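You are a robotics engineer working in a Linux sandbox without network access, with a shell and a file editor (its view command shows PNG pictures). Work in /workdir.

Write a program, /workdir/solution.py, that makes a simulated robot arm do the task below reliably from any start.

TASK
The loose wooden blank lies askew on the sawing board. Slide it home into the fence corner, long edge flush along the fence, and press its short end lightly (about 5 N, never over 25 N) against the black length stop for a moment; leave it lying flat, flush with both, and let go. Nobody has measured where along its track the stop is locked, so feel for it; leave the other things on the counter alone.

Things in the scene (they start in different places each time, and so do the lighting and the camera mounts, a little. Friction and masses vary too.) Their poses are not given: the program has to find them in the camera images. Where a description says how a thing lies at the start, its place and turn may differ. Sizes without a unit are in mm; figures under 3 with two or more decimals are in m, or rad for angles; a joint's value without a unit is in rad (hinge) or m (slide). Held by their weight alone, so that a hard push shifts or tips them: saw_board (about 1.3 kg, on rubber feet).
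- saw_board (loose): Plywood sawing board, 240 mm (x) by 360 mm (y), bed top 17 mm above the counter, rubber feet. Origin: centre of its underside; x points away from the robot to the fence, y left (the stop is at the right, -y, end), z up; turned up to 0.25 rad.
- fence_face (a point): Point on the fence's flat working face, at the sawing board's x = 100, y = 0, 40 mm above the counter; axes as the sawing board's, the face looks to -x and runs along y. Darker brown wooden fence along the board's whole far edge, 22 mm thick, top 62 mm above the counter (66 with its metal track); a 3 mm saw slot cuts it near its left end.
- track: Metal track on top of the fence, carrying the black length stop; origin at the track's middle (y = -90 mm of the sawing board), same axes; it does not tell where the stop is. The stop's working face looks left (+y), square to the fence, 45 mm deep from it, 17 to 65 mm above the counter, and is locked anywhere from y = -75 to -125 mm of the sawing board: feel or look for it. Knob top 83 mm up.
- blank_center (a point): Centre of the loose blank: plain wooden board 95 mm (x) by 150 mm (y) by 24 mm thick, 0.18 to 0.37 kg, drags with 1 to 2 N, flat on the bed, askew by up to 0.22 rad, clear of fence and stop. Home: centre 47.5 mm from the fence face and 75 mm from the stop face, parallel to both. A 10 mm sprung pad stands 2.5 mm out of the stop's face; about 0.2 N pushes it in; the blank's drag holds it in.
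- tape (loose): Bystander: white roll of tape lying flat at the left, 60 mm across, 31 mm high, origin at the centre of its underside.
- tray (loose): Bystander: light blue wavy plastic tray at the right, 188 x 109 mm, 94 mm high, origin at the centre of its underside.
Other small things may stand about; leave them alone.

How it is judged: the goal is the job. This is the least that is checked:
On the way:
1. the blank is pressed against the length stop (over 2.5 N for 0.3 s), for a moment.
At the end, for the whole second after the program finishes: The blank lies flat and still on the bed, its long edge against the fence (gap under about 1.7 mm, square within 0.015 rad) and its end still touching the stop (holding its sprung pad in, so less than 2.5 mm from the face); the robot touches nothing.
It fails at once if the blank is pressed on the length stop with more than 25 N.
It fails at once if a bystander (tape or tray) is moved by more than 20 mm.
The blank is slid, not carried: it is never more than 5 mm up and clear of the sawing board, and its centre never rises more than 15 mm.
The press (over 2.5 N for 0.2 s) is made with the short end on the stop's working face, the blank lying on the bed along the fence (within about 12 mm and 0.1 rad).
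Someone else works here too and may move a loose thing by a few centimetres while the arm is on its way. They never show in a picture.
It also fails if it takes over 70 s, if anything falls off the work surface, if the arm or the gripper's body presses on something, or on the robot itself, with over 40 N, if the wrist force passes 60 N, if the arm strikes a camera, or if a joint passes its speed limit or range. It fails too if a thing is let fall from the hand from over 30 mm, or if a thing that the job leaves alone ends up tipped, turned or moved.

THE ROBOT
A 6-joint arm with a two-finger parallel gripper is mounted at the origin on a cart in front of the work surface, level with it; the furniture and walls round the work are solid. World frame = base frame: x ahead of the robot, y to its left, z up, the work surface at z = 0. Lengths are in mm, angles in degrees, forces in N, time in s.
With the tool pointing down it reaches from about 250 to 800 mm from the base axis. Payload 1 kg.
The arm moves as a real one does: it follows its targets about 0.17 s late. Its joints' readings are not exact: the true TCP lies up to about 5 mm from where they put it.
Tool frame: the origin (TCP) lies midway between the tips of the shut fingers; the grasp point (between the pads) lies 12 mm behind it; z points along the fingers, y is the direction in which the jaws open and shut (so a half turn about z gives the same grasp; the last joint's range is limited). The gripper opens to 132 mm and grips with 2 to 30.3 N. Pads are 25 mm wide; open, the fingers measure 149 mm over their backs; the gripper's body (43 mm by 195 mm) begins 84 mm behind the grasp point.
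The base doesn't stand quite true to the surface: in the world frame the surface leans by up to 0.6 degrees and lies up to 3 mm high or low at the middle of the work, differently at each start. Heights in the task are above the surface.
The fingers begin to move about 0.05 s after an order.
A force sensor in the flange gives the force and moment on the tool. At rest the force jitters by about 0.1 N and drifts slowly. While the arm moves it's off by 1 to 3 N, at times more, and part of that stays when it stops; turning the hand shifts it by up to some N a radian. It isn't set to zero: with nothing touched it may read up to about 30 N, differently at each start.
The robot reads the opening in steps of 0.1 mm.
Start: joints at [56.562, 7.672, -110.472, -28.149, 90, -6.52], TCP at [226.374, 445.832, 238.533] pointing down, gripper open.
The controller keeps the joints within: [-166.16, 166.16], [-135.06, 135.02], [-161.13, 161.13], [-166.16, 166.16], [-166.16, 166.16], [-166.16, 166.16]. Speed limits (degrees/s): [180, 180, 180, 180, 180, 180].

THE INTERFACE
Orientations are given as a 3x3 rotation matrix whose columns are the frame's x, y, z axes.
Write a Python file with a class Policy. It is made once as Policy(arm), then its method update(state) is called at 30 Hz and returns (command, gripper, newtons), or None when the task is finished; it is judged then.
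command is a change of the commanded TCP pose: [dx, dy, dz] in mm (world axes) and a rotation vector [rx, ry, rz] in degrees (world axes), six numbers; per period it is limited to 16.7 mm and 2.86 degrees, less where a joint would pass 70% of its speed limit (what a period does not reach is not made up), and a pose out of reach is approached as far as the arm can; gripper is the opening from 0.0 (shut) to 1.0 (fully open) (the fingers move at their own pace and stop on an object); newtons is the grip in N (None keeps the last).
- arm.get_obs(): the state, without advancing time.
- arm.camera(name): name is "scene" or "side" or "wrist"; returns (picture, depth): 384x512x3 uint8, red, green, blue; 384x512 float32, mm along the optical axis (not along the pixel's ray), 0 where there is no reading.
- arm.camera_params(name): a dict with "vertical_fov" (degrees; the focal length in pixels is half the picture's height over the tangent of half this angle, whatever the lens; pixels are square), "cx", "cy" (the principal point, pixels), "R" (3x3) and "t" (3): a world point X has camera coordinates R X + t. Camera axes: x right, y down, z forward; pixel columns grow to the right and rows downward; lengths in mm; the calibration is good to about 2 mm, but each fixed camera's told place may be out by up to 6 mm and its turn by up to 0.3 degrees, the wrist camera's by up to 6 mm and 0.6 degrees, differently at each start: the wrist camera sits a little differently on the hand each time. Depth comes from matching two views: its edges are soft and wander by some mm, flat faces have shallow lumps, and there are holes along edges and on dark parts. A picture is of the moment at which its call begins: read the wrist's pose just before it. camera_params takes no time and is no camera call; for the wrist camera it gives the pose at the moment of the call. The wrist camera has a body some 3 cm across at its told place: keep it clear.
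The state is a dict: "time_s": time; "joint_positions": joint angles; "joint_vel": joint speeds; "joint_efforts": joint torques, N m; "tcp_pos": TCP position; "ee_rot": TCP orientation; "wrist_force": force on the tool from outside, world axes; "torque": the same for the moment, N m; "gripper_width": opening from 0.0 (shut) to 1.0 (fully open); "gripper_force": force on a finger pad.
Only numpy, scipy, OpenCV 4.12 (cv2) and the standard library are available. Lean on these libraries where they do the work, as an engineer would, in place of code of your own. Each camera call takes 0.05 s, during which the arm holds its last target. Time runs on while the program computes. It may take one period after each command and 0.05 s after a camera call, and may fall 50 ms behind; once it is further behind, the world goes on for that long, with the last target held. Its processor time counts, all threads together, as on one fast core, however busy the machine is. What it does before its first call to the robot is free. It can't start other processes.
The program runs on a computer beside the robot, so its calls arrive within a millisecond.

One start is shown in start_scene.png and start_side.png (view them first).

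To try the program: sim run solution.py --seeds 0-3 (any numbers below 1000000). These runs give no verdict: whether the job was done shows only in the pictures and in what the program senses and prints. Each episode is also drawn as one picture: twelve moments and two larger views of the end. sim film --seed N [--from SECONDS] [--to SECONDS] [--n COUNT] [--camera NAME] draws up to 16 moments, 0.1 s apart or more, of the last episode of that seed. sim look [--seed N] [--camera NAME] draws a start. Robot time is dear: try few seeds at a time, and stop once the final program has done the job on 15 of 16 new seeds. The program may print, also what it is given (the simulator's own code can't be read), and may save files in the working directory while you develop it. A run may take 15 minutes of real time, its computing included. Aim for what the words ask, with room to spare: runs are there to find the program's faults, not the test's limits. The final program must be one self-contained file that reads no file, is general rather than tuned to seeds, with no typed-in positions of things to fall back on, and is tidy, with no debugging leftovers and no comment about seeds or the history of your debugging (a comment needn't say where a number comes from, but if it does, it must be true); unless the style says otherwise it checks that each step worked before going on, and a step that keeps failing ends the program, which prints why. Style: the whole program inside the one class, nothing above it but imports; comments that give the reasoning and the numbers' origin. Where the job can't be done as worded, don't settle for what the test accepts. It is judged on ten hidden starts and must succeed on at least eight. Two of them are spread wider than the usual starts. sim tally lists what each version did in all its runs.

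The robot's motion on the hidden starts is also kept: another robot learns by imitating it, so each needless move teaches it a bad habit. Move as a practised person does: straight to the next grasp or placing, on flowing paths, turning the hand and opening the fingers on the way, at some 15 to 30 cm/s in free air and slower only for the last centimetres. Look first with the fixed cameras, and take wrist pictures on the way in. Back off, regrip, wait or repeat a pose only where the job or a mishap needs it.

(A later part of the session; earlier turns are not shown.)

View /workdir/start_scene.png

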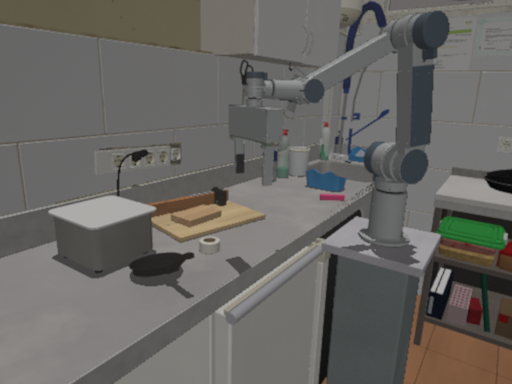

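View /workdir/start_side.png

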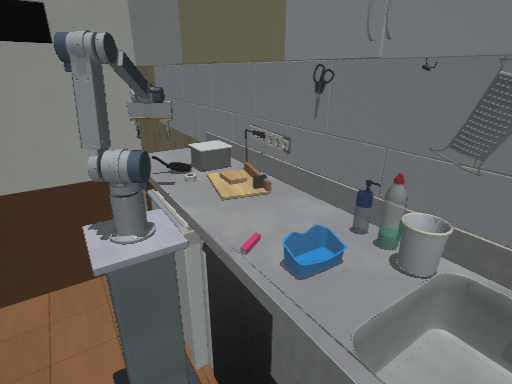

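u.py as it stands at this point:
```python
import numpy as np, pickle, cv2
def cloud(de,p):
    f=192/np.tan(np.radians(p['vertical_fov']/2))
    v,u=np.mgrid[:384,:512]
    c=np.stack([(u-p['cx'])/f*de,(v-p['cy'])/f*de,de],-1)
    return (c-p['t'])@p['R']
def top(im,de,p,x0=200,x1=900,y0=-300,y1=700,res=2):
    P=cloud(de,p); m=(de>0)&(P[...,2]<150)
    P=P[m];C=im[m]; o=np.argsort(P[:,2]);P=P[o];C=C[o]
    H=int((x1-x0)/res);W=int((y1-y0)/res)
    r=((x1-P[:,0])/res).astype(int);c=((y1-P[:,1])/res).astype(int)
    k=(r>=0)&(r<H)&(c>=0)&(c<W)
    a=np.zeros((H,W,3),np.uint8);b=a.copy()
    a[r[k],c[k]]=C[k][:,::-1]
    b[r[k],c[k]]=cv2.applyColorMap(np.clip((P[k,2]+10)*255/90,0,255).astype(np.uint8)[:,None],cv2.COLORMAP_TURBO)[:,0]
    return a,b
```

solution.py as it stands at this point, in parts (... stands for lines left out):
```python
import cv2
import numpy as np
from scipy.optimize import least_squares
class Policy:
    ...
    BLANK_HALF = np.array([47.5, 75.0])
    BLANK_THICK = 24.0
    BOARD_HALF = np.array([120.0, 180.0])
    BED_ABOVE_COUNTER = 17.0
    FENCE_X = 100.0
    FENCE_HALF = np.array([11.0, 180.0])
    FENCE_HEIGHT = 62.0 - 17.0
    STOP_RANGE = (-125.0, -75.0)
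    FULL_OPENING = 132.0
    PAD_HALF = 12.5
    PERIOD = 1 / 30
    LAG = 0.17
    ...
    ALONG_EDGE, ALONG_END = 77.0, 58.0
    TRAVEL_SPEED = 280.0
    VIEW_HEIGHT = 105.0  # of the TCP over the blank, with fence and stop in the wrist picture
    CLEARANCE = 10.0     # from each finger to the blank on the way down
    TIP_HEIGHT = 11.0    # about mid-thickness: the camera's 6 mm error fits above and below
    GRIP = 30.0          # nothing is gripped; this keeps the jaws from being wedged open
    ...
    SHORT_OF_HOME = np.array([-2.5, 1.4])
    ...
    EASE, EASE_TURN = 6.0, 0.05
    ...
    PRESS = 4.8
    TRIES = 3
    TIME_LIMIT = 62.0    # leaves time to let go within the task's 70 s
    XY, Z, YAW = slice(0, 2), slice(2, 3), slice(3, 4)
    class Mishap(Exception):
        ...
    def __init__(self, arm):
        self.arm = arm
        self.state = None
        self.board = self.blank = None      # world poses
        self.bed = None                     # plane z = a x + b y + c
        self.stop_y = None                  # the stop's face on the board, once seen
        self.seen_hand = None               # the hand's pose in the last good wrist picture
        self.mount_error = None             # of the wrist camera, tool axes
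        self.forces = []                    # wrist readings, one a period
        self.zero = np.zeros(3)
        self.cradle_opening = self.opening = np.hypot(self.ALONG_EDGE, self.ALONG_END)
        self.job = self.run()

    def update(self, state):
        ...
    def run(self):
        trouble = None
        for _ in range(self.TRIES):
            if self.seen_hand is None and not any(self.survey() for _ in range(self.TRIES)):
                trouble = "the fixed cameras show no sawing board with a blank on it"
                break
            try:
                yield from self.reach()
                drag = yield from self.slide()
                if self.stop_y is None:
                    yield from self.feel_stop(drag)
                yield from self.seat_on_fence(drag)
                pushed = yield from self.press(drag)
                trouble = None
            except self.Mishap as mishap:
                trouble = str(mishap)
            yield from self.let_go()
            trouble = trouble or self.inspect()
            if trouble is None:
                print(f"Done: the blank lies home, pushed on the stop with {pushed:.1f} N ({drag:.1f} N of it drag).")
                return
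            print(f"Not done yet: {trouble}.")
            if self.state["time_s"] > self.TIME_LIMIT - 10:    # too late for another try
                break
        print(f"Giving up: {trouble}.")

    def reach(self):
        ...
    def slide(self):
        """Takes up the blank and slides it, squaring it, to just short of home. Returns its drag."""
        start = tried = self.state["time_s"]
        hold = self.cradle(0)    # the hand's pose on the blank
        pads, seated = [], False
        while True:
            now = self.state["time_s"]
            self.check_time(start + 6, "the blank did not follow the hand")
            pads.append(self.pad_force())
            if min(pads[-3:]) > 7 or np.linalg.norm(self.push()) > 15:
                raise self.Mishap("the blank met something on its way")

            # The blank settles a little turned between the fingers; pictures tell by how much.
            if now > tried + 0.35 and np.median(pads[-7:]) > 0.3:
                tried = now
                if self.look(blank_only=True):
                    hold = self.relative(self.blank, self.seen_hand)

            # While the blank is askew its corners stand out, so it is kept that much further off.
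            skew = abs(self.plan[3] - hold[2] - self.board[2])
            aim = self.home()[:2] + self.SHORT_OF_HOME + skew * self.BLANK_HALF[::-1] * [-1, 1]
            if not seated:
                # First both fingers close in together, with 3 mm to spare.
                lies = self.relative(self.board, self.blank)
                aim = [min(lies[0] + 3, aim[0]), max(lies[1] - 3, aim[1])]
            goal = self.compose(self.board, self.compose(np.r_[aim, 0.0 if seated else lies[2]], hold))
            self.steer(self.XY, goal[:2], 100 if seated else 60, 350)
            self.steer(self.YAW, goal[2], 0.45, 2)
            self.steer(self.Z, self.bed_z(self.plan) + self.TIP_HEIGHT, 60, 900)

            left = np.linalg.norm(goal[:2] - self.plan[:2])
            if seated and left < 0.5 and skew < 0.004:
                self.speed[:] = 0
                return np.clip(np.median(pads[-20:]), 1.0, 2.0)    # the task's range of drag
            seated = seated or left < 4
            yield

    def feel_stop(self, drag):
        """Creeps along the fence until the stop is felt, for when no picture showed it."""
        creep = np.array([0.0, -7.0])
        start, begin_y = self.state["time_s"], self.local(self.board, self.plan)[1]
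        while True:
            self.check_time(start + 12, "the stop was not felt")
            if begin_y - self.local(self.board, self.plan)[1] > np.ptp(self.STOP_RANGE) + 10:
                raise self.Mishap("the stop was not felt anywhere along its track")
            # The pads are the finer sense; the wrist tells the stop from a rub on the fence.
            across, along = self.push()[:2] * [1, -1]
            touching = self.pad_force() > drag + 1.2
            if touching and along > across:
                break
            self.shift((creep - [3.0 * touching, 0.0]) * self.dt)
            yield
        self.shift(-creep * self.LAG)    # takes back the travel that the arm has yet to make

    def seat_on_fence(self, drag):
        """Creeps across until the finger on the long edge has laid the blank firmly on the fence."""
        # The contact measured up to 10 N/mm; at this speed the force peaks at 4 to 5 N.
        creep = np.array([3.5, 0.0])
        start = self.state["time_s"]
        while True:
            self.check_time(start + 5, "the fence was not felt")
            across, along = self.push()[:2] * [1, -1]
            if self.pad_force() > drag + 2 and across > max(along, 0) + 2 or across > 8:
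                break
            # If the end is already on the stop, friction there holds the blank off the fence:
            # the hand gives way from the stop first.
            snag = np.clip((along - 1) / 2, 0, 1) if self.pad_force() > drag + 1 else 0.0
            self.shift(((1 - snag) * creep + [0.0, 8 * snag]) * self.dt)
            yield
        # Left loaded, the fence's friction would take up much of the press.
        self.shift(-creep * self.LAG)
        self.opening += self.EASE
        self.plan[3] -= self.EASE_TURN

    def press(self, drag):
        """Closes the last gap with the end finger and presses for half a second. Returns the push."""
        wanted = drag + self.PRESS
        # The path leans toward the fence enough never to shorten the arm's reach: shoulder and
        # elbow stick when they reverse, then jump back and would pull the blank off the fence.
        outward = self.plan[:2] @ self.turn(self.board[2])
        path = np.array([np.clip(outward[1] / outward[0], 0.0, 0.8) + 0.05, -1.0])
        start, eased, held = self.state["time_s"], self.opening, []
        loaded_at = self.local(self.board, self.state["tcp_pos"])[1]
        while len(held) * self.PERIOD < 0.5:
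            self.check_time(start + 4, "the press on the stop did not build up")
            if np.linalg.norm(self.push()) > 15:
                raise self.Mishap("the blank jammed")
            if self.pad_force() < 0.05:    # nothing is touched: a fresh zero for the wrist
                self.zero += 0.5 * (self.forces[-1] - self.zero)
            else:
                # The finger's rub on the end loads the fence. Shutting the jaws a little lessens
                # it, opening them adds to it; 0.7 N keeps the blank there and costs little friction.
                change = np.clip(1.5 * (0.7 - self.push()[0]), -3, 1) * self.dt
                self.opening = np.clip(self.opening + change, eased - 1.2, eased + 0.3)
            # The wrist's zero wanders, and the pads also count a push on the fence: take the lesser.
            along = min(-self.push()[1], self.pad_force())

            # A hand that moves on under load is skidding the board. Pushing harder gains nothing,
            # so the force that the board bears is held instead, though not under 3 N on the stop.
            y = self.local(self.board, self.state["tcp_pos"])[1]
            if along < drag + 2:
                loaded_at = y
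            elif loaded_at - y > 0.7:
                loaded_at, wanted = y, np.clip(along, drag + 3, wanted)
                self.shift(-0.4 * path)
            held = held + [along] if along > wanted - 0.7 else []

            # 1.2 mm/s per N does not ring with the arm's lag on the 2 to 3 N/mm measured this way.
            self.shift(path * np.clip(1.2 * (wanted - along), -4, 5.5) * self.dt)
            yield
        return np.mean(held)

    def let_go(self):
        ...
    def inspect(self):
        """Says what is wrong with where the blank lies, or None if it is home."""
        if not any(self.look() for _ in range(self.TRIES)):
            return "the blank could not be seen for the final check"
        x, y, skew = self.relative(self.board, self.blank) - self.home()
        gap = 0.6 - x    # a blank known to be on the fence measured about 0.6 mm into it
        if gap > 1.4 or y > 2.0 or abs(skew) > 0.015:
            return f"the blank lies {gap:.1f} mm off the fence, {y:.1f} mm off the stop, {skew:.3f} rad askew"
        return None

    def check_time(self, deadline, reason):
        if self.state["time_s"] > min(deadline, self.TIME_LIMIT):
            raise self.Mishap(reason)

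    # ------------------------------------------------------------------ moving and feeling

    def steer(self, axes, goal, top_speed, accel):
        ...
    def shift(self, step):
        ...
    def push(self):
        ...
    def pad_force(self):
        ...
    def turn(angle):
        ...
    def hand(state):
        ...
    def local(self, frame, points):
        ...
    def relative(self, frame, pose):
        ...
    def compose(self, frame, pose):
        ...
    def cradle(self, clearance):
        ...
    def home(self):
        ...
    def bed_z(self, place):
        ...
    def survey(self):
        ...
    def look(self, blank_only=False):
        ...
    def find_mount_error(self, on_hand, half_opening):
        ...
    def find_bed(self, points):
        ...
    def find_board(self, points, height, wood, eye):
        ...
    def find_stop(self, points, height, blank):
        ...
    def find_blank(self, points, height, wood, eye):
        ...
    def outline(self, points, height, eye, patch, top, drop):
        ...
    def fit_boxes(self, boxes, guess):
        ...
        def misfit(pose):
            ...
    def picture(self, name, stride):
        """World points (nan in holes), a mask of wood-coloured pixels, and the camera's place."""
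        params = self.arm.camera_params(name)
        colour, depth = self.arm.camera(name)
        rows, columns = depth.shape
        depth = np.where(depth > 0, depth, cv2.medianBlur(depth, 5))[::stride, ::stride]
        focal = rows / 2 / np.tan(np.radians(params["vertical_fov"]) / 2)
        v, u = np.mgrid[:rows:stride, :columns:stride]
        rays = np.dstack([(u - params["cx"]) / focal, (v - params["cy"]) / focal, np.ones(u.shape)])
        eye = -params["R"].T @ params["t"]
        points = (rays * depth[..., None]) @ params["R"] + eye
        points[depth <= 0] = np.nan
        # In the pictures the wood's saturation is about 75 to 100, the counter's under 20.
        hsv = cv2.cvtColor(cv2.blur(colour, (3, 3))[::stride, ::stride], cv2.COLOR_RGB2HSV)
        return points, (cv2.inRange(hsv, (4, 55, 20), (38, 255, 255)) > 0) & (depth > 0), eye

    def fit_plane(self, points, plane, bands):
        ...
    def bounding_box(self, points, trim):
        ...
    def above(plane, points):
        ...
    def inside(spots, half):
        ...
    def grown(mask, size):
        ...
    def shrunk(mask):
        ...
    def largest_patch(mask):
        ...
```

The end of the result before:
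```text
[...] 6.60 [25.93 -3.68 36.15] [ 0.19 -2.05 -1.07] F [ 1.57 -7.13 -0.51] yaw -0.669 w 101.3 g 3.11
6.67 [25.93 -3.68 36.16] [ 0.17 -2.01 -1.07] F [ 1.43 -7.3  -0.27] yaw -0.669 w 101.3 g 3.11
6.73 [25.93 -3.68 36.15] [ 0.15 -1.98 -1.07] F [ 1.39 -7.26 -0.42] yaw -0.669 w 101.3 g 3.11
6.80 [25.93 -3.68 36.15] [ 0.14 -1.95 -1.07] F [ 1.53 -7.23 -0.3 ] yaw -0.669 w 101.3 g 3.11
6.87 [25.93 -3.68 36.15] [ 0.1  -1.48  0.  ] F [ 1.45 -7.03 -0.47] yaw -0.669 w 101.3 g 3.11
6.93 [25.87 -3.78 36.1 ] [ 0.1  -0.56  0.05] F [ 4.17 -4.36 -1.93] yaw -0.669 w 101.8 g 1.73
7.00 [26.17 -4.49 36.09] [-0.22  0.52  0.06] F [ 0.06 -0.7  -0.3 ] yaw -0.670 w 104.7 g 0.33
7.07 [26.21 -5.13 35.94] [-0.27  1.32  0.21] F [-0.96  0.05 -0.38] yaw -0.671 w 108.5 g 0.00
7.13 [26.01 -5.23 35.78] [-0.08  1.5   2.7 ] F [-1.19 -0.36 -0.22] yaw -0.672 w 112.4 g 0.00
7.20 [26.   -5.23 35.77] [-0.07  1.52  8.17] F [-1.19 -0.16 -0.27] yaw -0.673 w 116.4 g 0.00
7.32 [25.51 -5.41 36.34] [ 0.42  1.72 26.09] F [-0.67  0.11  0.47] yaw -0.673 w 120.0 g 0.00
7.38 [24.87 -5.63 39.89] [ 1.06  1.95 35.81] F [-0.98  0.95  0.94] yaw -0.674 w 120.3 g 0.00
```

```bash
cd /workdir; python3 - <<'E'
import re
s=open('solution.py').read()
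def between(a,b,new):
    global s
    i=s.index(a); j=s.index(b,i); s=s[:i]+new+s[j:]
def rep(a,b):
    global s
    assert s.count(a)==1,(a,s.count(a)); s=s.replace(a,b)
rep("drag = yield from self.slide()","yield from self.slide()")
for f in ("feel_stop","seat_on_fence","press"):
    rep(f"self.{f}(drag)",f"self.{f}()"); rep(f"def {f}(self, drag)",f"def {f}(self)")
rep("to just short of home. Returns its drag.","to just short of home.")
rep("                return np.clip(np.median(pads[-20:]), 1.0, 2.0)    # the task's range of drag\n","                self.drag = max(self.drag, np.median(pads[-20:]))\n                return\n")
rep("        self.zero = np.zeros(3)\n","        self.zero = np.zeros(3)\n        self.drag = 1.0                     # what sliding takes: the task's least, until measured\n")
rep("touching = self.pad_force() > drag + 1.2","touching = self.pad_force() > self.drag + 1.2")
rep("if self.pad_force() > drag + 2 and across > max(along, 0) + 2 or across > 8:","if (self.pad_force() > self.drag + 2 and across > max(along, 0) + 2) or across > 8:")
rep("if self.pad_force() > drag + 1 else","if self.pad_force() > self.drag + 1 else")
rep("        wanted = drag + self.PRESS\n","        drag = min(self.drag, 2.0)    # the task's most; any more was the fingers bearing down\n        wanted = drag + self.PRESS\n")
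rep('''print(f"Done: the blank lies home, pushed on the stop with {pushed:.1f} N ({drag:.1f} N of it drag).")''','''print(f"Done: pushed on the stop with {pushed:.1f} N, drag included.")''')
between("        if gap > 1.4 or y > 2.0","    def check_time",'''        print(f"The blank lies {gap:.1f} mm off the fence, {y:.1f} mm off the stop, {skew:.3f} rad askew.")
        # The task allows 1.7 mm, 2.5 mm and 0.015 rad.
        return "the blank is not home" if gap > 1.4 or y > 2.0 or abs(skew) > 0.015 else None

''')
open('solution.py','w').write(s)
E
sed -n 1,330p solution.py; awk 'length>120' solution.py
```

```text
import cv2
import numpy as np
from scipy.optimize import least_squares


class Policy:
    """Slides the blank into the fence corner, cradled between the open fingers.

    The blank is too long to grip lengthwise, and a grip across it would put a finger between
    it and the fence. So the hand comes down diagonally over its near left corner, one finger
    behind the long edge and one behind the short end. Pushed by either finger the blank swings
    into the other, so it seats itself and then follows the hand, turns included.

    Poses are (x, y, yaw) in mm and rad; a hand pose is the TCP and the heading of the tool's x.
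    """

    # Sizes from the task. Heights are above the bed, places in the sawing board's frame.
    BLANK_HALF = np.array([47.5, 75.0])
    BLANK_THICK = 24.0
    BOARD_HALF = np.array([120.0, 180.0])
    BED_ABOVE_COUNTER = 17.0
    FENCE_X = 100.0
    FENCE_HALF = np.array([11.0, 180.0])
    FENCE_HEIGHT = 62.0 - 17.0
    STOP_RANGE = (-125.0, -75.0)
    FULL_OPENING = 132.0
    PAD_HALF = 12.5
    PERIOD = 1 / 30
    LAG = 0.17

    # Where the fingers touch, from the near left corner. Mid-edge lays the blank flat on the
    # fence; 58 mm along the end is in line with the stop's face (50 to 95 mm), so the press
    # does not lever the blank off the fence.
    ALONG_EDGE, ALONG_END = 77.0, 58.0
    TRAVEL_SPEED = 280.0
    VIEW_HEIGHT = 105.0  # of the TCP over the blank, with fence and stop in the wrist picture
    CLEARANCE = 10.0     # from each finger to the blank on the way down
    TIP_HEIGHT = 11.0    # about mid-thickness: the camera's 6 mm error fits above and below
    GRIP = 30.0          # nothing is gripped; this keeps the jaws from being wedged open

    # The pictures placed fence and stop to about 1 mm; the rest is felt. Little is left to go
    # along the fence because, creeping, the arm's joints stick and take it off a straight line.
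    SHORT_OF_HOME = np.array([-2.5, 1.4])
    # Opening the jaws by 6 mm takes both fingers some 2 mm off the blank, sooner and more exactly
    # than the arm can back off. Turning 0.05 rad clockwise then brings the end finger nearly back
    # and doubles the other's gap.
    EASE, EASE_TURN = 6.0, 0.05
    # On the stop, over and above the blank's drag: the task's "about 5 N", on the low side because
    # the board was seen to skid under as little as 4.6 N in all.
    PRESS = 4.8

    TRIES = 3
    TIME_LIMIT = 62.0    # leaves time to let go within the task's 70 s
    XY, Z, YAW = slice(0, 2), slice(2, 3), slice(3, 4)

    class Mishap(Exception):
        """A step did not work; the text says why."""

    def __init__(self, arm):
        self.arm = arm
        self.state = None
        self.board = self.blank = None      # world poses
        self.bed = None                     # plane z = a x + b y + c
        self.stop_y = None                  # the stop's face on the board, once seen
        self.seen_hand = None               # the hand's pose in the last good wrist picture
        self.mount_error = None             # of the wrist camera, tool axes
        self.forces = []                    # wrist readings, one a period
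        self.zero = np.zeros(3)
        self.drag = 1.0                     # what sliding takes: the task's least, until measured
        self.cradle_opening = self.opening = np.hypot(self.ALONG_EDGE, self.ALONG_END)
        self.job = self.run()

    def update(self, state):
        """Advances the job, which moves self.plan (x, y, z, yaw), and sends the arm after it."""
        if self.state is None:
            self.plan = np.insert(self.hand(state), 2, state["tcp_pos"][2])
            self.sent, self.speed, self.dt = self.plan.copy(), np.zeros(4), self.PERIOD
        else:
            # Time spent on a picture is made up, so that the motion keeps its pace.
            self.dt = np.clip(state["time_s"] - self.state["time_s"], self.PERIOD, 3 * self.PERIOD)
        self.state = state
        self.forces.append(np.array(state["wrist_force"]))
        try:
            next(self.job)
        except StopIteration:
            return None
        # Stay under the controller's 16.7 mm and 2.86 degrees a period, or the excess is lost.
        step = self.plan - self.sent
        step /= max(1.0, np.linalg.norm(step[:3]) / 16.0, abs(np.degrees(step[3])) / 2.8)
        self.sent += step
        return np.r_[step[:3], 0.0, 0.0, np.degrees(step[3])], self.opening / self.FULL_OPENING, self.GRIP

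    # ------------------------------------------------------------------ the job

    def run(self):
        trouble = None
        for _ in range(self.TRIES):
            if self.seen_hand is None and not any(self.survey() for _ in range(self.TRIES)):
                trouble = "the fixed cameras show no sawing board with a blank on it"
                break
            try:
                yield from self.reach()
                yield from self.slide()
                if self.stop_y is None:
                    yield from self.feel_stop()
                yield from self.seat_on_fence()
                pushed = yield from self.press()
                trouble = None
            except self.Mishap as mishap:
                trouble = str(mishap)
            yield from self.let_go()
            trouble = trouble or self.inspect()
            if trouble is None:
                print(f"Done: pushed on the stop with {pushed:.1f} N, drag included.")
                return
            print(f"Not done yet: {trouble}.")
            if self.state["time_s"] > self.TIME_LIMIT - 10:    # too late for another try
                break
        print(f"Giving up: {trouble}.")

    def reach(self):
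        """One arc from wherever the hand is down into the cradle, re-aimed by wrist pictures."""
        start, cruise = self.state["time_s"], self.plan[2]
        goal = self.compose(self.blank, self.cradle(self.CLEARANCE))
        # The last 0.55 rad of the turn is left for the descent: until then the picture's long
        # side lies along the fence and takes in the stop.
        travel_time = np.linalg.norm(goal[:2] - self.plan[:2]) / self.TRAVEL_SPEED + 0.35
        turn_rate = np.clip((abs(goal[2] - self.plan[3]) - 0.55) / travel_time, 0.2, 1.3)
        self.opening = self.cradle_opening
        tried, seen = -np.inf, False
        while True:
            now, tcp = self.state["time_s"], self.state["tcp_pos"]
            top = self.bed_z(goal) + self.BLANK_THICK
            self.check_time(start + 9, "the wrist camera gave no steady view of board and blank")

            # Things may be moved meanwhile, so pictures go on while the descent can be called off.
            if np.linalg.norm(goal[:2] - tcp[:2]) < 90 and tcp[2] > top + 18 and now > tried + 0.23:
                tried, seen = now, self.look()
                goal = self.compose(self.blank, self.cradle(self.CLEARANCE))

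            # The hand sinks in a funnel: the further it is off its place, the higher it stays.
            distance = np.linalg.norm(goal[:2] - self.plan[:2])
            off = distance + 100 * abs(goal[2] - self.plan[3])
            if seen and off < 6:
                height = self.bed_z(goal) + self.TIP_HEIGHT
            else:
                height = min(cruise, max(top + 22 + 1.7 * off, -np.inf if seen else top + self.VIEW_HEIGHT))
            self.steer(self.Z, height, np.interp(self.plan[2] - top, [10, 70], [60, 220]), 900)
            if off < 6 or min(self.plan[2], tcp[2]) > top + 8:
                self.steer(self.XY, goal[:2], self.TRAVEL_SPEED, 800)
                self.steer(self.YAW, goal[2], turn_rate if distance > 20 else 1.2, 5)

            # Turning shifts the sensor's zero, so it is taken just above the blank.
            if tcp[2] > top + 7:
                self.zero = np.mean(self.forces[-8:], axis=0)
            elif self.push()[2] < -6 or self.pad_force() > 2:
                raise self.Mishap("a finger landed on something")
            if tcp[2] < top - 5:
                return
            yield

    def slide(self):
        """Takes up the blank and slides it, squaring it, to just short of home."""
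        start = tried = self.state["time_s"]
        hold = self.cradle(0)    # the hand's pose on the blank
        pads, seated = [], False
        while True:
            now = self.state["time_s"]
            self.check_time(start + 6, "the blank did not follow the hand")
            pads.append(self.pad_force())
            if min(pads[-3:]) > 7 or np.linalg.norm(self.push()) > 15:
                raise self.Mishap("the blank met something on its way")

            # The blank settles a little turned between the fingers; pictures tell by how much.
            if now > tried + 0.35 and np.median(pads[-7:]) > 0.3:
                tried = now
                if self.look(blank_only=True):
                    hold = self.relative(self.blank, self.seen_hand)

            # While the blank is askew its corners stand out, so it is kept that much further off.
            skew = abs(self.plan[3] - hold[2] - self.board[2])
            aim = self.home()[:2] + self.SHORT_OF_HOME + skew * self.BLANK_HALF[::-1] * [-1, 1]
            if not seated:
                # First both fingers close in together, with 3 mm to spare.
                lies = self.relative(self.board, self.blank)
                aim = [min(lies[0] + 3, aim[0]), max(lies[1] - 3, aim[1])]
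            goal = self.compose(self.board, self.compose(np.r_[aim, 0.0 if seated else lies[2]], hold))
            self.steer(self.XY, goal[:2], 100 if seated else 60, 350)
            self.steer(self.YAW, goal[2], 0.45, 2)
            self.steer(self.Z, self.bed_z(self.plan) + self.TIP_HEIGHT, 60, 900)

            left = np.linalg.norm(goal[:2] - self.plan[:2])
            if seated and left < 0.5 and skew < 0.004:
                self.speed[:] = 0
                self.drag = max(self.drag, np.median(pads[-20:]))
                return
            seated = seated or left < 4
            yield

    def feel_stop(self):
        """Creeps along the fence until the stop is felt, for when no picture showed it."""
        creep = np.array([0.0, -7.0])
        start, begin_y = self.state["time_s"], self.local(self.board, self.plan)[1]
        while True:
            self.check_time(start + 12, "the stop was not felt")
            if begin_y - self.local(self.board, self.plan)[1] > np.ptp(self.STOP_RANGE) + 10:
                raise self.Mishap("the stop was not felt anywhere along its track")
            # The pads are the finer sense; the wrist tells the stop from a rub on the fence.
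            across, along = self.push()[:2] * [1, -1]
            touching = self.pad_force() > self.drag + 1.2
            if touching and along > across:
                break
            self.shift((creep - [3.0 * touching, 0.0]) * self.dt)
            yield
        self.shift(-creep * self.LAG)    # takes back the travel that the arm has yet to make

    def seat_on_fence(self):
        """Creeps across until the finger on the long edge has laid the blank firmly on the fence."""
        # The contact measured up to 10 N/mm; at this speed the force peaks at 4 to 5 N.
        creep = np.array([3.5, 0.0])
        start = self.state["time_s"]
        while True:
            self.check_time(start + 5, "the fence was not felt")
            across, along = self.push()[:2] * [1, -1]
            if (self.pad_force() > self.drag + 2 and across > max(along, 0) + 2) or across > 8:
                break
            # If the end is already on the stop, friction there holds the blank off the fence:
            # the hand gives way from the stop first.
            snag = np.clip((along - 1) / 2, 0, 1) if self.pad_force() > self.drag + 1 else 0.0
            self.shift(((1 - snag) * creep + [0.0, 8 * snag]) * self.dt)
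            yield
        # Left loaded, the fence's friction would take up much of the press.
        self.shift(-creep * self.LAG)
        self.opening += self.EASE
        self.plan[3] -= self.EASE_TURN

    def press(self):
        """Closes the last gap with the end finger and presses for half a second. Returns the push."""
        drag = min(self.drag, 2.0)    # the task's most; any more was the fingers bearing down
        wanted = drag + self.PRESS
        # The path leans toward the fence enough never to shorten the arm's reach: shoulder and
        # elbow stick when they reverse, then jump back and would pull the blank off the fence.
        outward = self.plan[:2] @ self.turn(self.board[2])
        path = np.array([np.clip(outward[1] / outward[0], 0.0, 0.8) + 0.05, -1.0])
        start, eased, held = self.state["time_s"], self.opening, []
        loaded_at = self.local(self.board, self.state["tcp_pos"])[1]
        while len(held) * self.PERIOD < 0.5:
            self.check_time(start + 4, "the press on the stop did not build up")
            if np.linalg.norm(self.push()) > 15:
                raise self.Mishap("the blank jammed")
            if self.pad_force() < 0.05:    # nothing is touched: a fresh zero for the wrist
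                self.zero += 0.5 * (self.forces[-1] - self.zero)
            else:
                # The finger's rub on the end loads the fence. Shutting the jaws a little lessens
                # it, opening them adds to it; 0.7 N keeps the blank there and costs little friction.
                change = np.clip(1.5 * (0.7 - self.push()[0]), -3, 1) * self.dt
                self.opening = np.clip(self.opening + change, eased - 1.2, eased + 0.3)
            # The wrist's zero wanders, and the pads also count a push on the fence: take the lesser.
            along = min(-self.push()[1], self.pad_force())

            # A hand that moves on under load is skidding the board. Pushing harder gains nothing,
            # so the force that the board bears is held instead, though not under 3 N on the stop.
            y = self.local(self.board, self.state["tcp_pos"])[1]
            if along < drag + 2:
                loaded_at = y
            elif loaded_at - y > 0.7:
                loaded_at, wanted = y, np.clip(along, drag + 3, wanted)
                self.shift(-0.4 * path)
            held = held + [along] if along > wanted - 0.7 else []

            # 1.2 mm/s per N does not ring with the arm's lag on the 2 to 3 N/mm measured this way.
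            self.shift(path * np.clip(1.2 * (wanted - along), -4, 5.5) * self.dt)
            yield
        return np.mean(held)

    def let_go(self):
        """Opens the fingers and lifts the hand to where it can see the result."""
        # Opening takes each finger off its face while its rub points into the corner; drawing
        # the hand back instead would drag the blank along on the rubber pads.
        tcp = self.state["tcp_pos"]
        start, relaxed = self.state["time_s"], tcp[:2].copy()
        clear = self.bed_z(tcp) + self.BLANK_THICK + self.VIEW_HEIGHT
        self.speed[:] = 0
        self.plan[2] = max(self.plan[2], tcp[2])
        while self.state["tcp_pos"][2] < clear - 3 and self.state["time_s"] < start + 3:
            self.opening = min(self.opening + 60 * self.dt, self.cradle_opening + 24)
            self.steer(self.XY, relaxed, 50, 400)
            if self.state["time_s"] > start + 0.2:
                self.steer(self.Z, clear, 200, 700)
            yield
        self.speed[:] = 0

    def inspect(self):
        """Says what is wrong with where the blank lies, or None if it is home."""
        if not any(self.look() for _ in range(self.TRIES)):
            return "the blank could not be seen for the final check"
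        x, y, skew = self.relative(self.board, self.blank) - self.home()
        gap = 0.6 - x    # a blank known to be on the fence measured about 0.6 mm into it
        print(f"The blank lies {gap:.1f} mm off the fence, {y:.1f} mm off the stop, {skew:.3f} rad askew.")
        # The task allows 1.7 mm, 2.5 mm and 0.015 rad.
        return "the blank is not home" if gap > 1.4 or y > 2.0 or abs(skew) > 0.015 else None

    def check_time(self, deadline, reason):
        if self.state["time_s"] > min(deadline, self.TIME_LIMIT):
            raise self.Mishap(reason)

    # ------------------------------------------------------------------ moving and feeling

    def steer(self, axes, goal, top_speed, accel):
        """Moves some axes of the plan one step toward a goal that may change, without a jolt."""
        gap = np.atleast_1d(goal - self.plan[axes])
        distance = np.linalg.norm(gap)
        # Brakes at 60% of accel, and eases in over the last 0.1 s.
        pace = min(top_speed, np.sqrt(1.2 * accel * distance), distance / 0.1)
        change = gap / max(distance, 1e-9) * pace - self.speed[axes]
        self.speed[axes] += change / max(1.0, np.linalg.norm(change) / (accel * self.dt))
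        self.plan[axes] += self.speed[axes] * self.dt

    def shift(self, step):
        """Moves the plan by a step in the board's axes."""
        self.plan[:2] += self.turn(self.board[2]) @ step

    def push(self):
        """The force that the hand exerts, in the board's axes."""
        force = self.zero - np.mean(self.forces[-2:], axis=0)
        return np.r_[force[:2] @ self.turn(self.board[2]), force[2]]

    def pad_force(self):
        """Both fingers' pushes added up; compared with the wrist, the reading is their mean."""
        return 2 * self.state["gripper_force"]
```

```bash
cd /workdir; python3 - <<'E'
s=open('solution.py').read()
def rep(a,b):
    global s
    assert s.count(a)==1,(a,s.count(a)); s=s.replace(a,b)
rep("np.median(pads[-7:]) > 0.3","np.median(pads[-7:]) > 0.1")
rep("skid under as little as 4.6 N in all.","skid under as little as 5 N in all.")
rep('''            else:
                height = min(cruise, max(top + 22 + 1.7 * off, -np.inf if seen else top + self.VIEW_HEIGHT))
''','''            else:
                height = min(cruise, top + max(22 + 1.7 * off, 0.0 if seen else self.VIEW_HEIGHT))
''')
open('solution.py','w').write(s)
E
cat > tint.py <<'E'
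from u import *
import glob,sys
src=open('solution.py').read()
class Arm:
    def camera_params(s,n): return s.p[0][3]
    def camera(s,n):
        p=s.p.pop(0); return np.clip(p[1]*s.g,0,255).astype(np.uint8),p[2]
    def get_obs(s): return s.p[0][4]
D=[pickle.load(open(f,'rb'))[1] for f in sorted(glob.glob('old/r*.pkl'))]
def run(Policy,pics,g):
    A=Arm();A.g=np.array(g);A.p=[p for p in pics if p[0] in('scene','side','wrist')];P=Policy(A)
    if not P.survey(): return None
    c=P.blank.copy();n=0
    while A.p and A.get_obs()['tcp_pos'][2]>50: n+=not P.look()
    return c,P.blank.copy(),P.board.copy(),n
for th in (55,42):
    ns={};exec(src.replace('(4, 55, 20)',f'(4, {th}, 20)'),ns);Pol=ns['Policy']
    ref=[run(Pol,d,[1,1,1]) for d in D]
    for g in ([1,1,1],[.92,1,1.08],[.88,1,1.12],[1.1,1,.9],[.5,.5,.5],[1.4,1.4,1.4],[.95,1.06,.95]):
        R=[run(Pol,d,g) for d in D];ok=[(a,b) for a,b in zip(R,ref) if a]
        print(th,g,'survey fails',len(D)-len(ok),'coarse err %.0f'%max(np.linalg.norm(a[0][:2]-b[1][:2]) for a,b in ok),'fine err %.1f'%max(np.abs(np.r_[a[1]-b[1],a[2]-b[2]]).max() for a,b in ok),'failed looks',sum(a[3] for a,b in ok))
E
OMP_NUM_THREADS=1 OPENBLAS_NUM_THREADS=1 python3 tint.py
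```

```text
55 [1, 1, 1] survey fails 0 coarse err 13 fine err 0.0 failed looks 0
55 [0.92, 1, 1.08] survey fails 0 coarse err 12 fine err 0.1 failed looks 0
55 [0.88, 1, 1.12] survey fails 0 coarse err 19 fine err 0.1 failed looks 0
55 [1.1, 1, 0.9] survey fails 0 coarse err 99 fine err 0.0 failed looks 0
55 [0.5, 0.5, 0.5] survey fails 0 coarse err 14 fine err 0.1 failed looks 0
55 [1.4, 1.4, 1.4] survey fails 0 coarse err 14 fine err 0.0 failed looks 0
55 [0.95, 1.06, 0.95] survey fails 0 coarse err 14 fine err 0.0 failed looks 0
42 [1, 1, 1] survey fails 0 coarse err 14 fine err 0.0 failed looks 0
42 [0.92, 1, 1.08] survey fails 0 coarse err 13 fine err 0.0 failed looks 0
42 [0.88, 1, 1.12] survey fails 0 coarse err 16 fine err 0.0 failed looks 0
42 [1.1, 1, 0.9] survey fails 1 coarse err 145 fine err 163.3 failed looks 6
42 [0.5, 0.5, 0.5] survey fails 0 coarse err 14 fine err 0.1 failed looks 0
42 [1.4, 1.4, 1.4] survey fails 0 coarse err 14 fine err 0.0 failed looks 0
42 [0.95, 1.06, 0.95] survey fails 0 coarse err 14 fine err 0.0 failed looks 0
```

```bash
cd /workdir; sim run solution.py --seeds 100-107 | grep -v drawn
```

```text
seed 100: ran (9.5 s)
  peaks (forces smoothed over 0.04 s; joint_speed as a share of its limit): {'wrist_N': 6.56, 'joint_speed': 0.4}
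  printed:
    The blank lies 0.2 mm off the fence, -0.1 mm off the stop, -0.000 rad askew.
    Done: pushed on the stop with 5.7 N, drag included.
seed 101: ran (9.67 s)
  peaks (forces smoothed over 0.04 s; joint_speed as a share of its limit): {'wrist_N': 6.35, 'joint_speed': 0.35}
  printed:
    The blank lies -0.8 mm off the fence, -0.3 mm off the stop, -0.003 rad askew.
    Done: pushed on the stop with 5.8 N, drag included.
seed 102: ran (9.33 s)
  peaks (forces smoothed over 0.04 s; joint_speed as a share of its limit): {'wrist_N': 5.74, 'joint_speed': 0.39}
  printed:
    The blank lies 0.3 mm off the fence, 0.9 mm off the stop, -0.003 rad askew.
    Done: pushed on the stop with 4.9 N, drag included.
seed 103: ran (10.17 s)
  peaks (forces smoothed over 0.04 s; joint_speed as a share of its limit): {'wrist_N': 7.42, 'joint_speed': 0.36}
  printed:
    The blank lies -0.4 mm off the fence, 0.1 mm off the stop, -0.003 rad askew.
    Done: pushed on the stop with 6.5 N, drag included.
seed 104: ran (10.03 s)
  peaks (forces smoothed over 0.04 s; joint_speed as a share of its limit): {'wrist_N': 6.17, 'joint_speed': 0.38}
  printed:
    The blank lies -0.1 mm off the fence, -0.0 mm off the stop, -0.008 rad askew.
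    Done: pushed on the stop with 5.5 N, drag included.
seed 105: ran (9.7 s)
  peaks (forces smoothed over 0.04 s; joint_speed as a share of its limit): {'wrist_N': 6.44, 'joint_speed': 0.39}
  printed:
    The blank lies -0.3 mm off the fence, 0.4 mm off the stop, -0.000 rad askew.
    Done: pushed on the stop with 5.6 N, drag included.
seed 106: ran (9.55 s)
  peaks (forces smoothed over 0.04 s; joint_speed as a share of its limit): {'wrist_N': 6.46, 'joint_speed': 0.4}
  printed:
    The blank lies 0.1 mm off the fence, 0.8 mm off the stop, -0.000 rad askew.
    Done: pushed on the stop with 5.8 N, drag included.
seed 107: ran (9.2 s)
  peaks (forces smoothed over 0.04 s; joint_speed as a share of its limit): {'wrist_N': 5.17, 'joint_speed': 0.42}
  printed:
    The blank lies 0.3 mm off the fence, -0.6 mm off the stop, -0.002 rad askew.
    Done: pushed on the stop with 4.2 N, drag included.
8 run
```

```bash
cd /workdir; sim run solution.py --seeds 108-115 | grep -v drawn; python3 - <<'E'
import cv2,glob,numpy as np,os
T=[]
for s in range(100,116):
    f=max(glob.glob(f'pics/film_*_{s}.png'),key=os.path.getmtime);im=cv2.imread(f)[675:975,120:600].copy()
    cv2.putText(im,str(s),(5,25),0,.8,(0,255,255),2);T.append(im)
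cv2.imwrite('pics/ends.png',np.vstack([np.hstack(T[i:i+4]) for i in range(0,16,4)]))
E
sim tally | tail -3
```

View /workdir/pics/ends.png

```text
seed 108: ran (9.67 s)
  peaks (forces smoothed over 0.04 s; joint_speed as a share of its limit): {'wrist_N': 6.41, 'joint_speed': 0.42}
  printed:
    The blank lies -0.4 mm off the fence, -0.3 mm off the stop, -0.003 rad askew.
    Done: pushed on the stop with 6.1 N, drag included.
seed 109: ran (10.07 s)
  peaks (forces smoothed over 0.04 s; joint_speed as a share of its limit): {'wrist_N': 5.88, 'joint_speed': 0.39}
  printed:
    The blank lies -0.2 mm off the fence, -0.1 mm off the stop, 0.000 rad askew.
    Done: pushed on the stop with 5.2 N, drag included.
seed 110: ran (9.4 s)
  peaks (forces smoothed over 0.04 s; joint_speed as a share of its limit): {'wrist_N': 7.62, 'joint_speed': 0.42}
  printed:
    The blank lies 0.2 mm off the fence, 0.4 mm off the stop, 0.003 rad askew.
    Done: pushed on the stop with 6.9 N, drag included.
seed 111: ran (9.37 s)
  peaks (forces smoothed over 0.04 s; joint_speed as a share of its limit): {'wrist_N': 6.22, 'joint_speed': 0.42}
  printed:
    The blank lies 0.1 mm off the fence, -0.2 mm off the stop, 0.001 rad askew.
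    Done: pushed on the stop with 5.9 N, drag included.
seed 112: ran (9.78 s)
  peaks (forces smoothed over 0.04 s; joint_speed as a share of its limit): {'wrist_N': 7.23, 'joint_speed': 0.42}
  printed:
    The blank lies 0.6 mm off the fence, 0.9 mm off the stop, 0.004 rad askew.
    Done: pushed on the stop with 6.1 N, drag included.
seed 113: ran (10.53 s)
  peaks (forces smoothed over 0.04 s; joint_speed as a share of its limit): {'wrist_N': 5.82, 'joint_speed': 0.42}
  printed:
    The blank lies -0.1 mm off the fence, 0.0 mm off the stop, 0.001 rad askew.
    Done: pushed on the stop with 4.8 N, drag included.
seed 114: ran (9.37 s)
  peaks (forces smoothed over 0.04 s; joint_speed as a share of its limit): {'wrist_N': 6.51, 'joint_speed': 0.37}
  printed:
    The blank lies -0.0 mm off the fence, 0.2 mm off the stop, 0.001 rad askew.
    Done: pushed on the stop with 5.6 N, drag included.
seed 115: ran (9.78 s)
  peaks (forces smoothed over 0.04 s; joint_speed as a share of its limit): {'wrist_N': 6.39, 'joint_speed': 0.42}
  printed:
    The blank lies -0.6 mm off the fence, -0.1 mm off the stop, -0.005 rad askew.
    Done: pushed on the stop with 5.8 N, drag included.
8 run
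version 19, dev.py: 1 runs, on seeds 12; peak wrist force 6 N, highest fall 0 mm, largest shift of a thing to be left alone 0 mm
version 20, dev.py: 1 runs, on seeds 13; peak wrist force 6 N, highest fall 0 mm, largest shift of a thing to be left alone 0 mm
version 21, solution.py as it stands: 16 runs, on seeds 100-115; peak wrist force 8 N, highest fall 0 mm, largest shift of a thing to be left alone 0 mm
```

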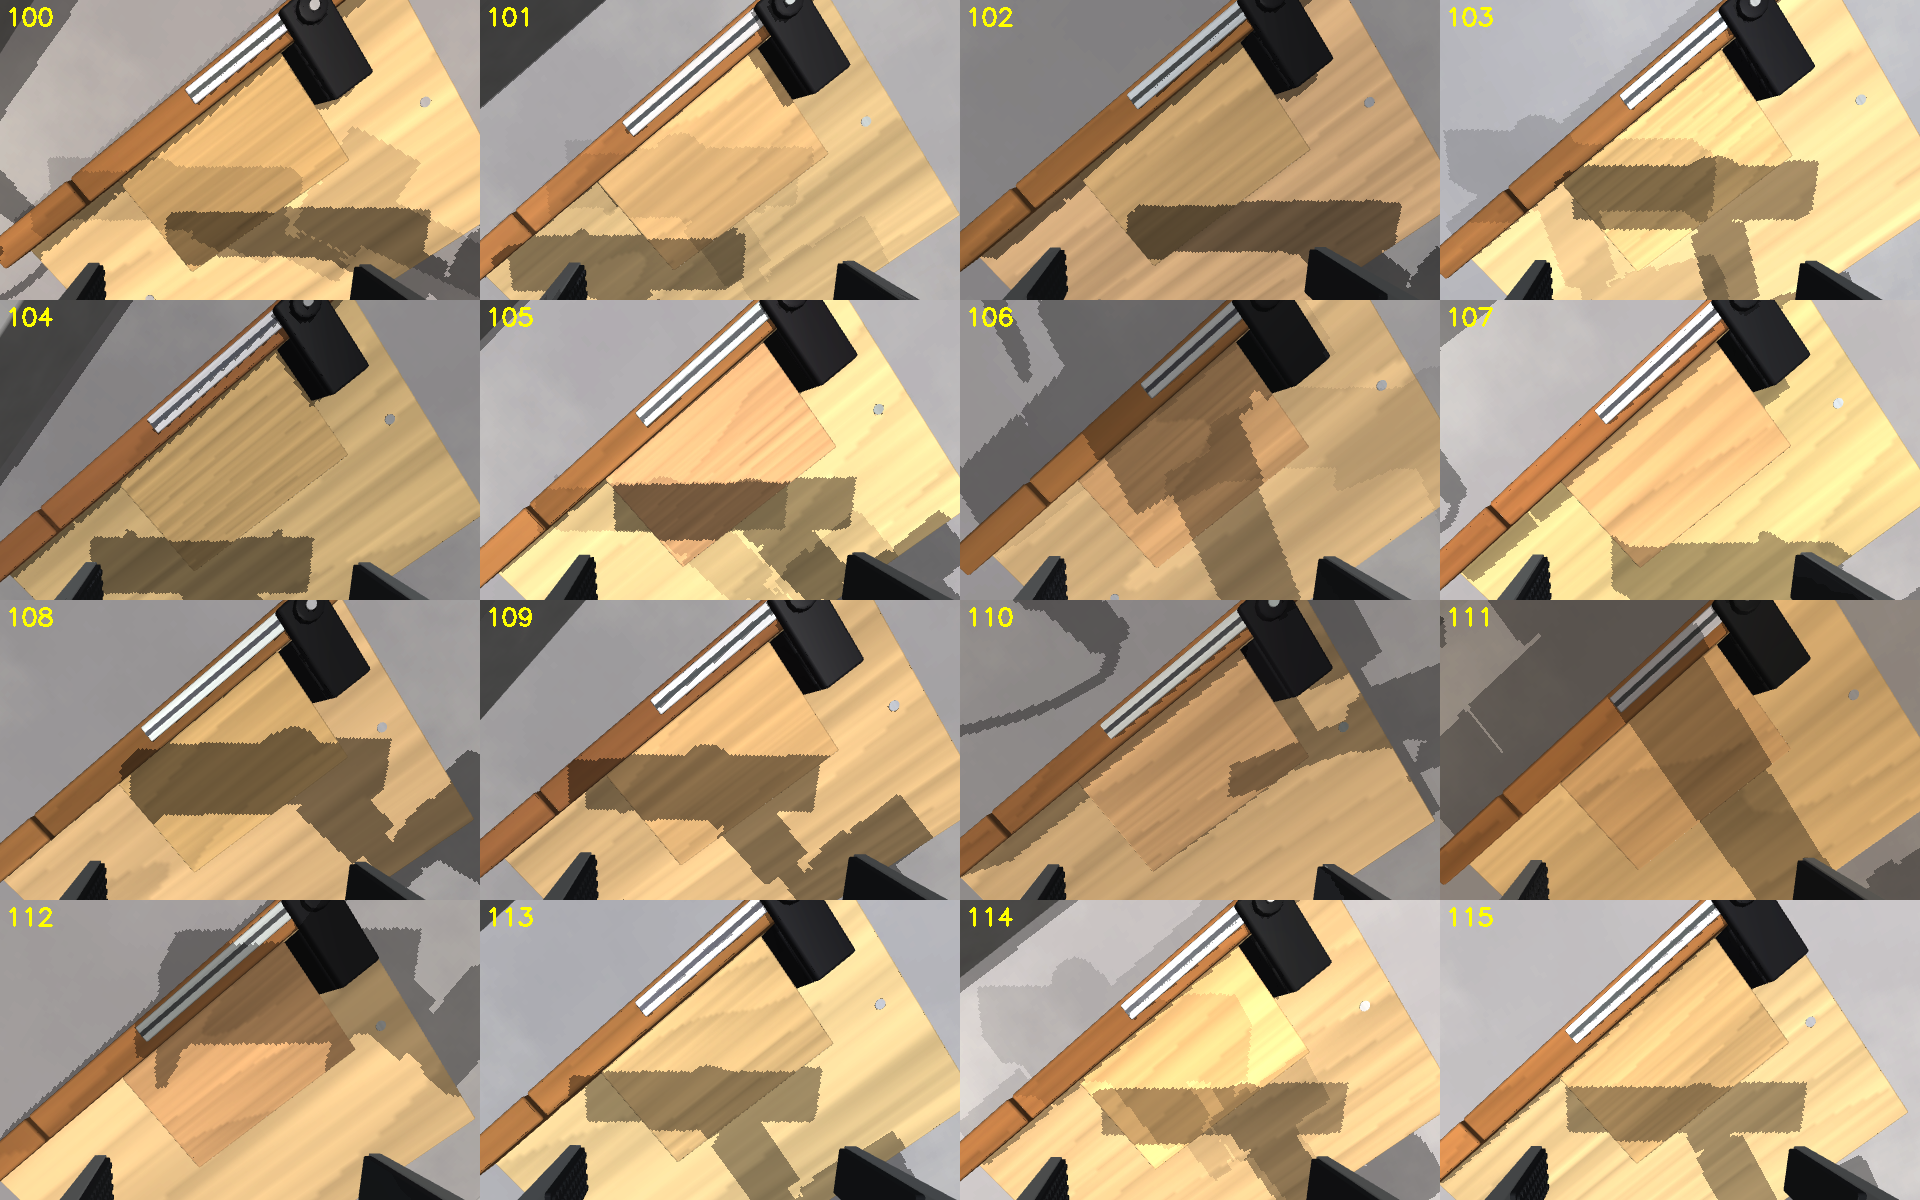

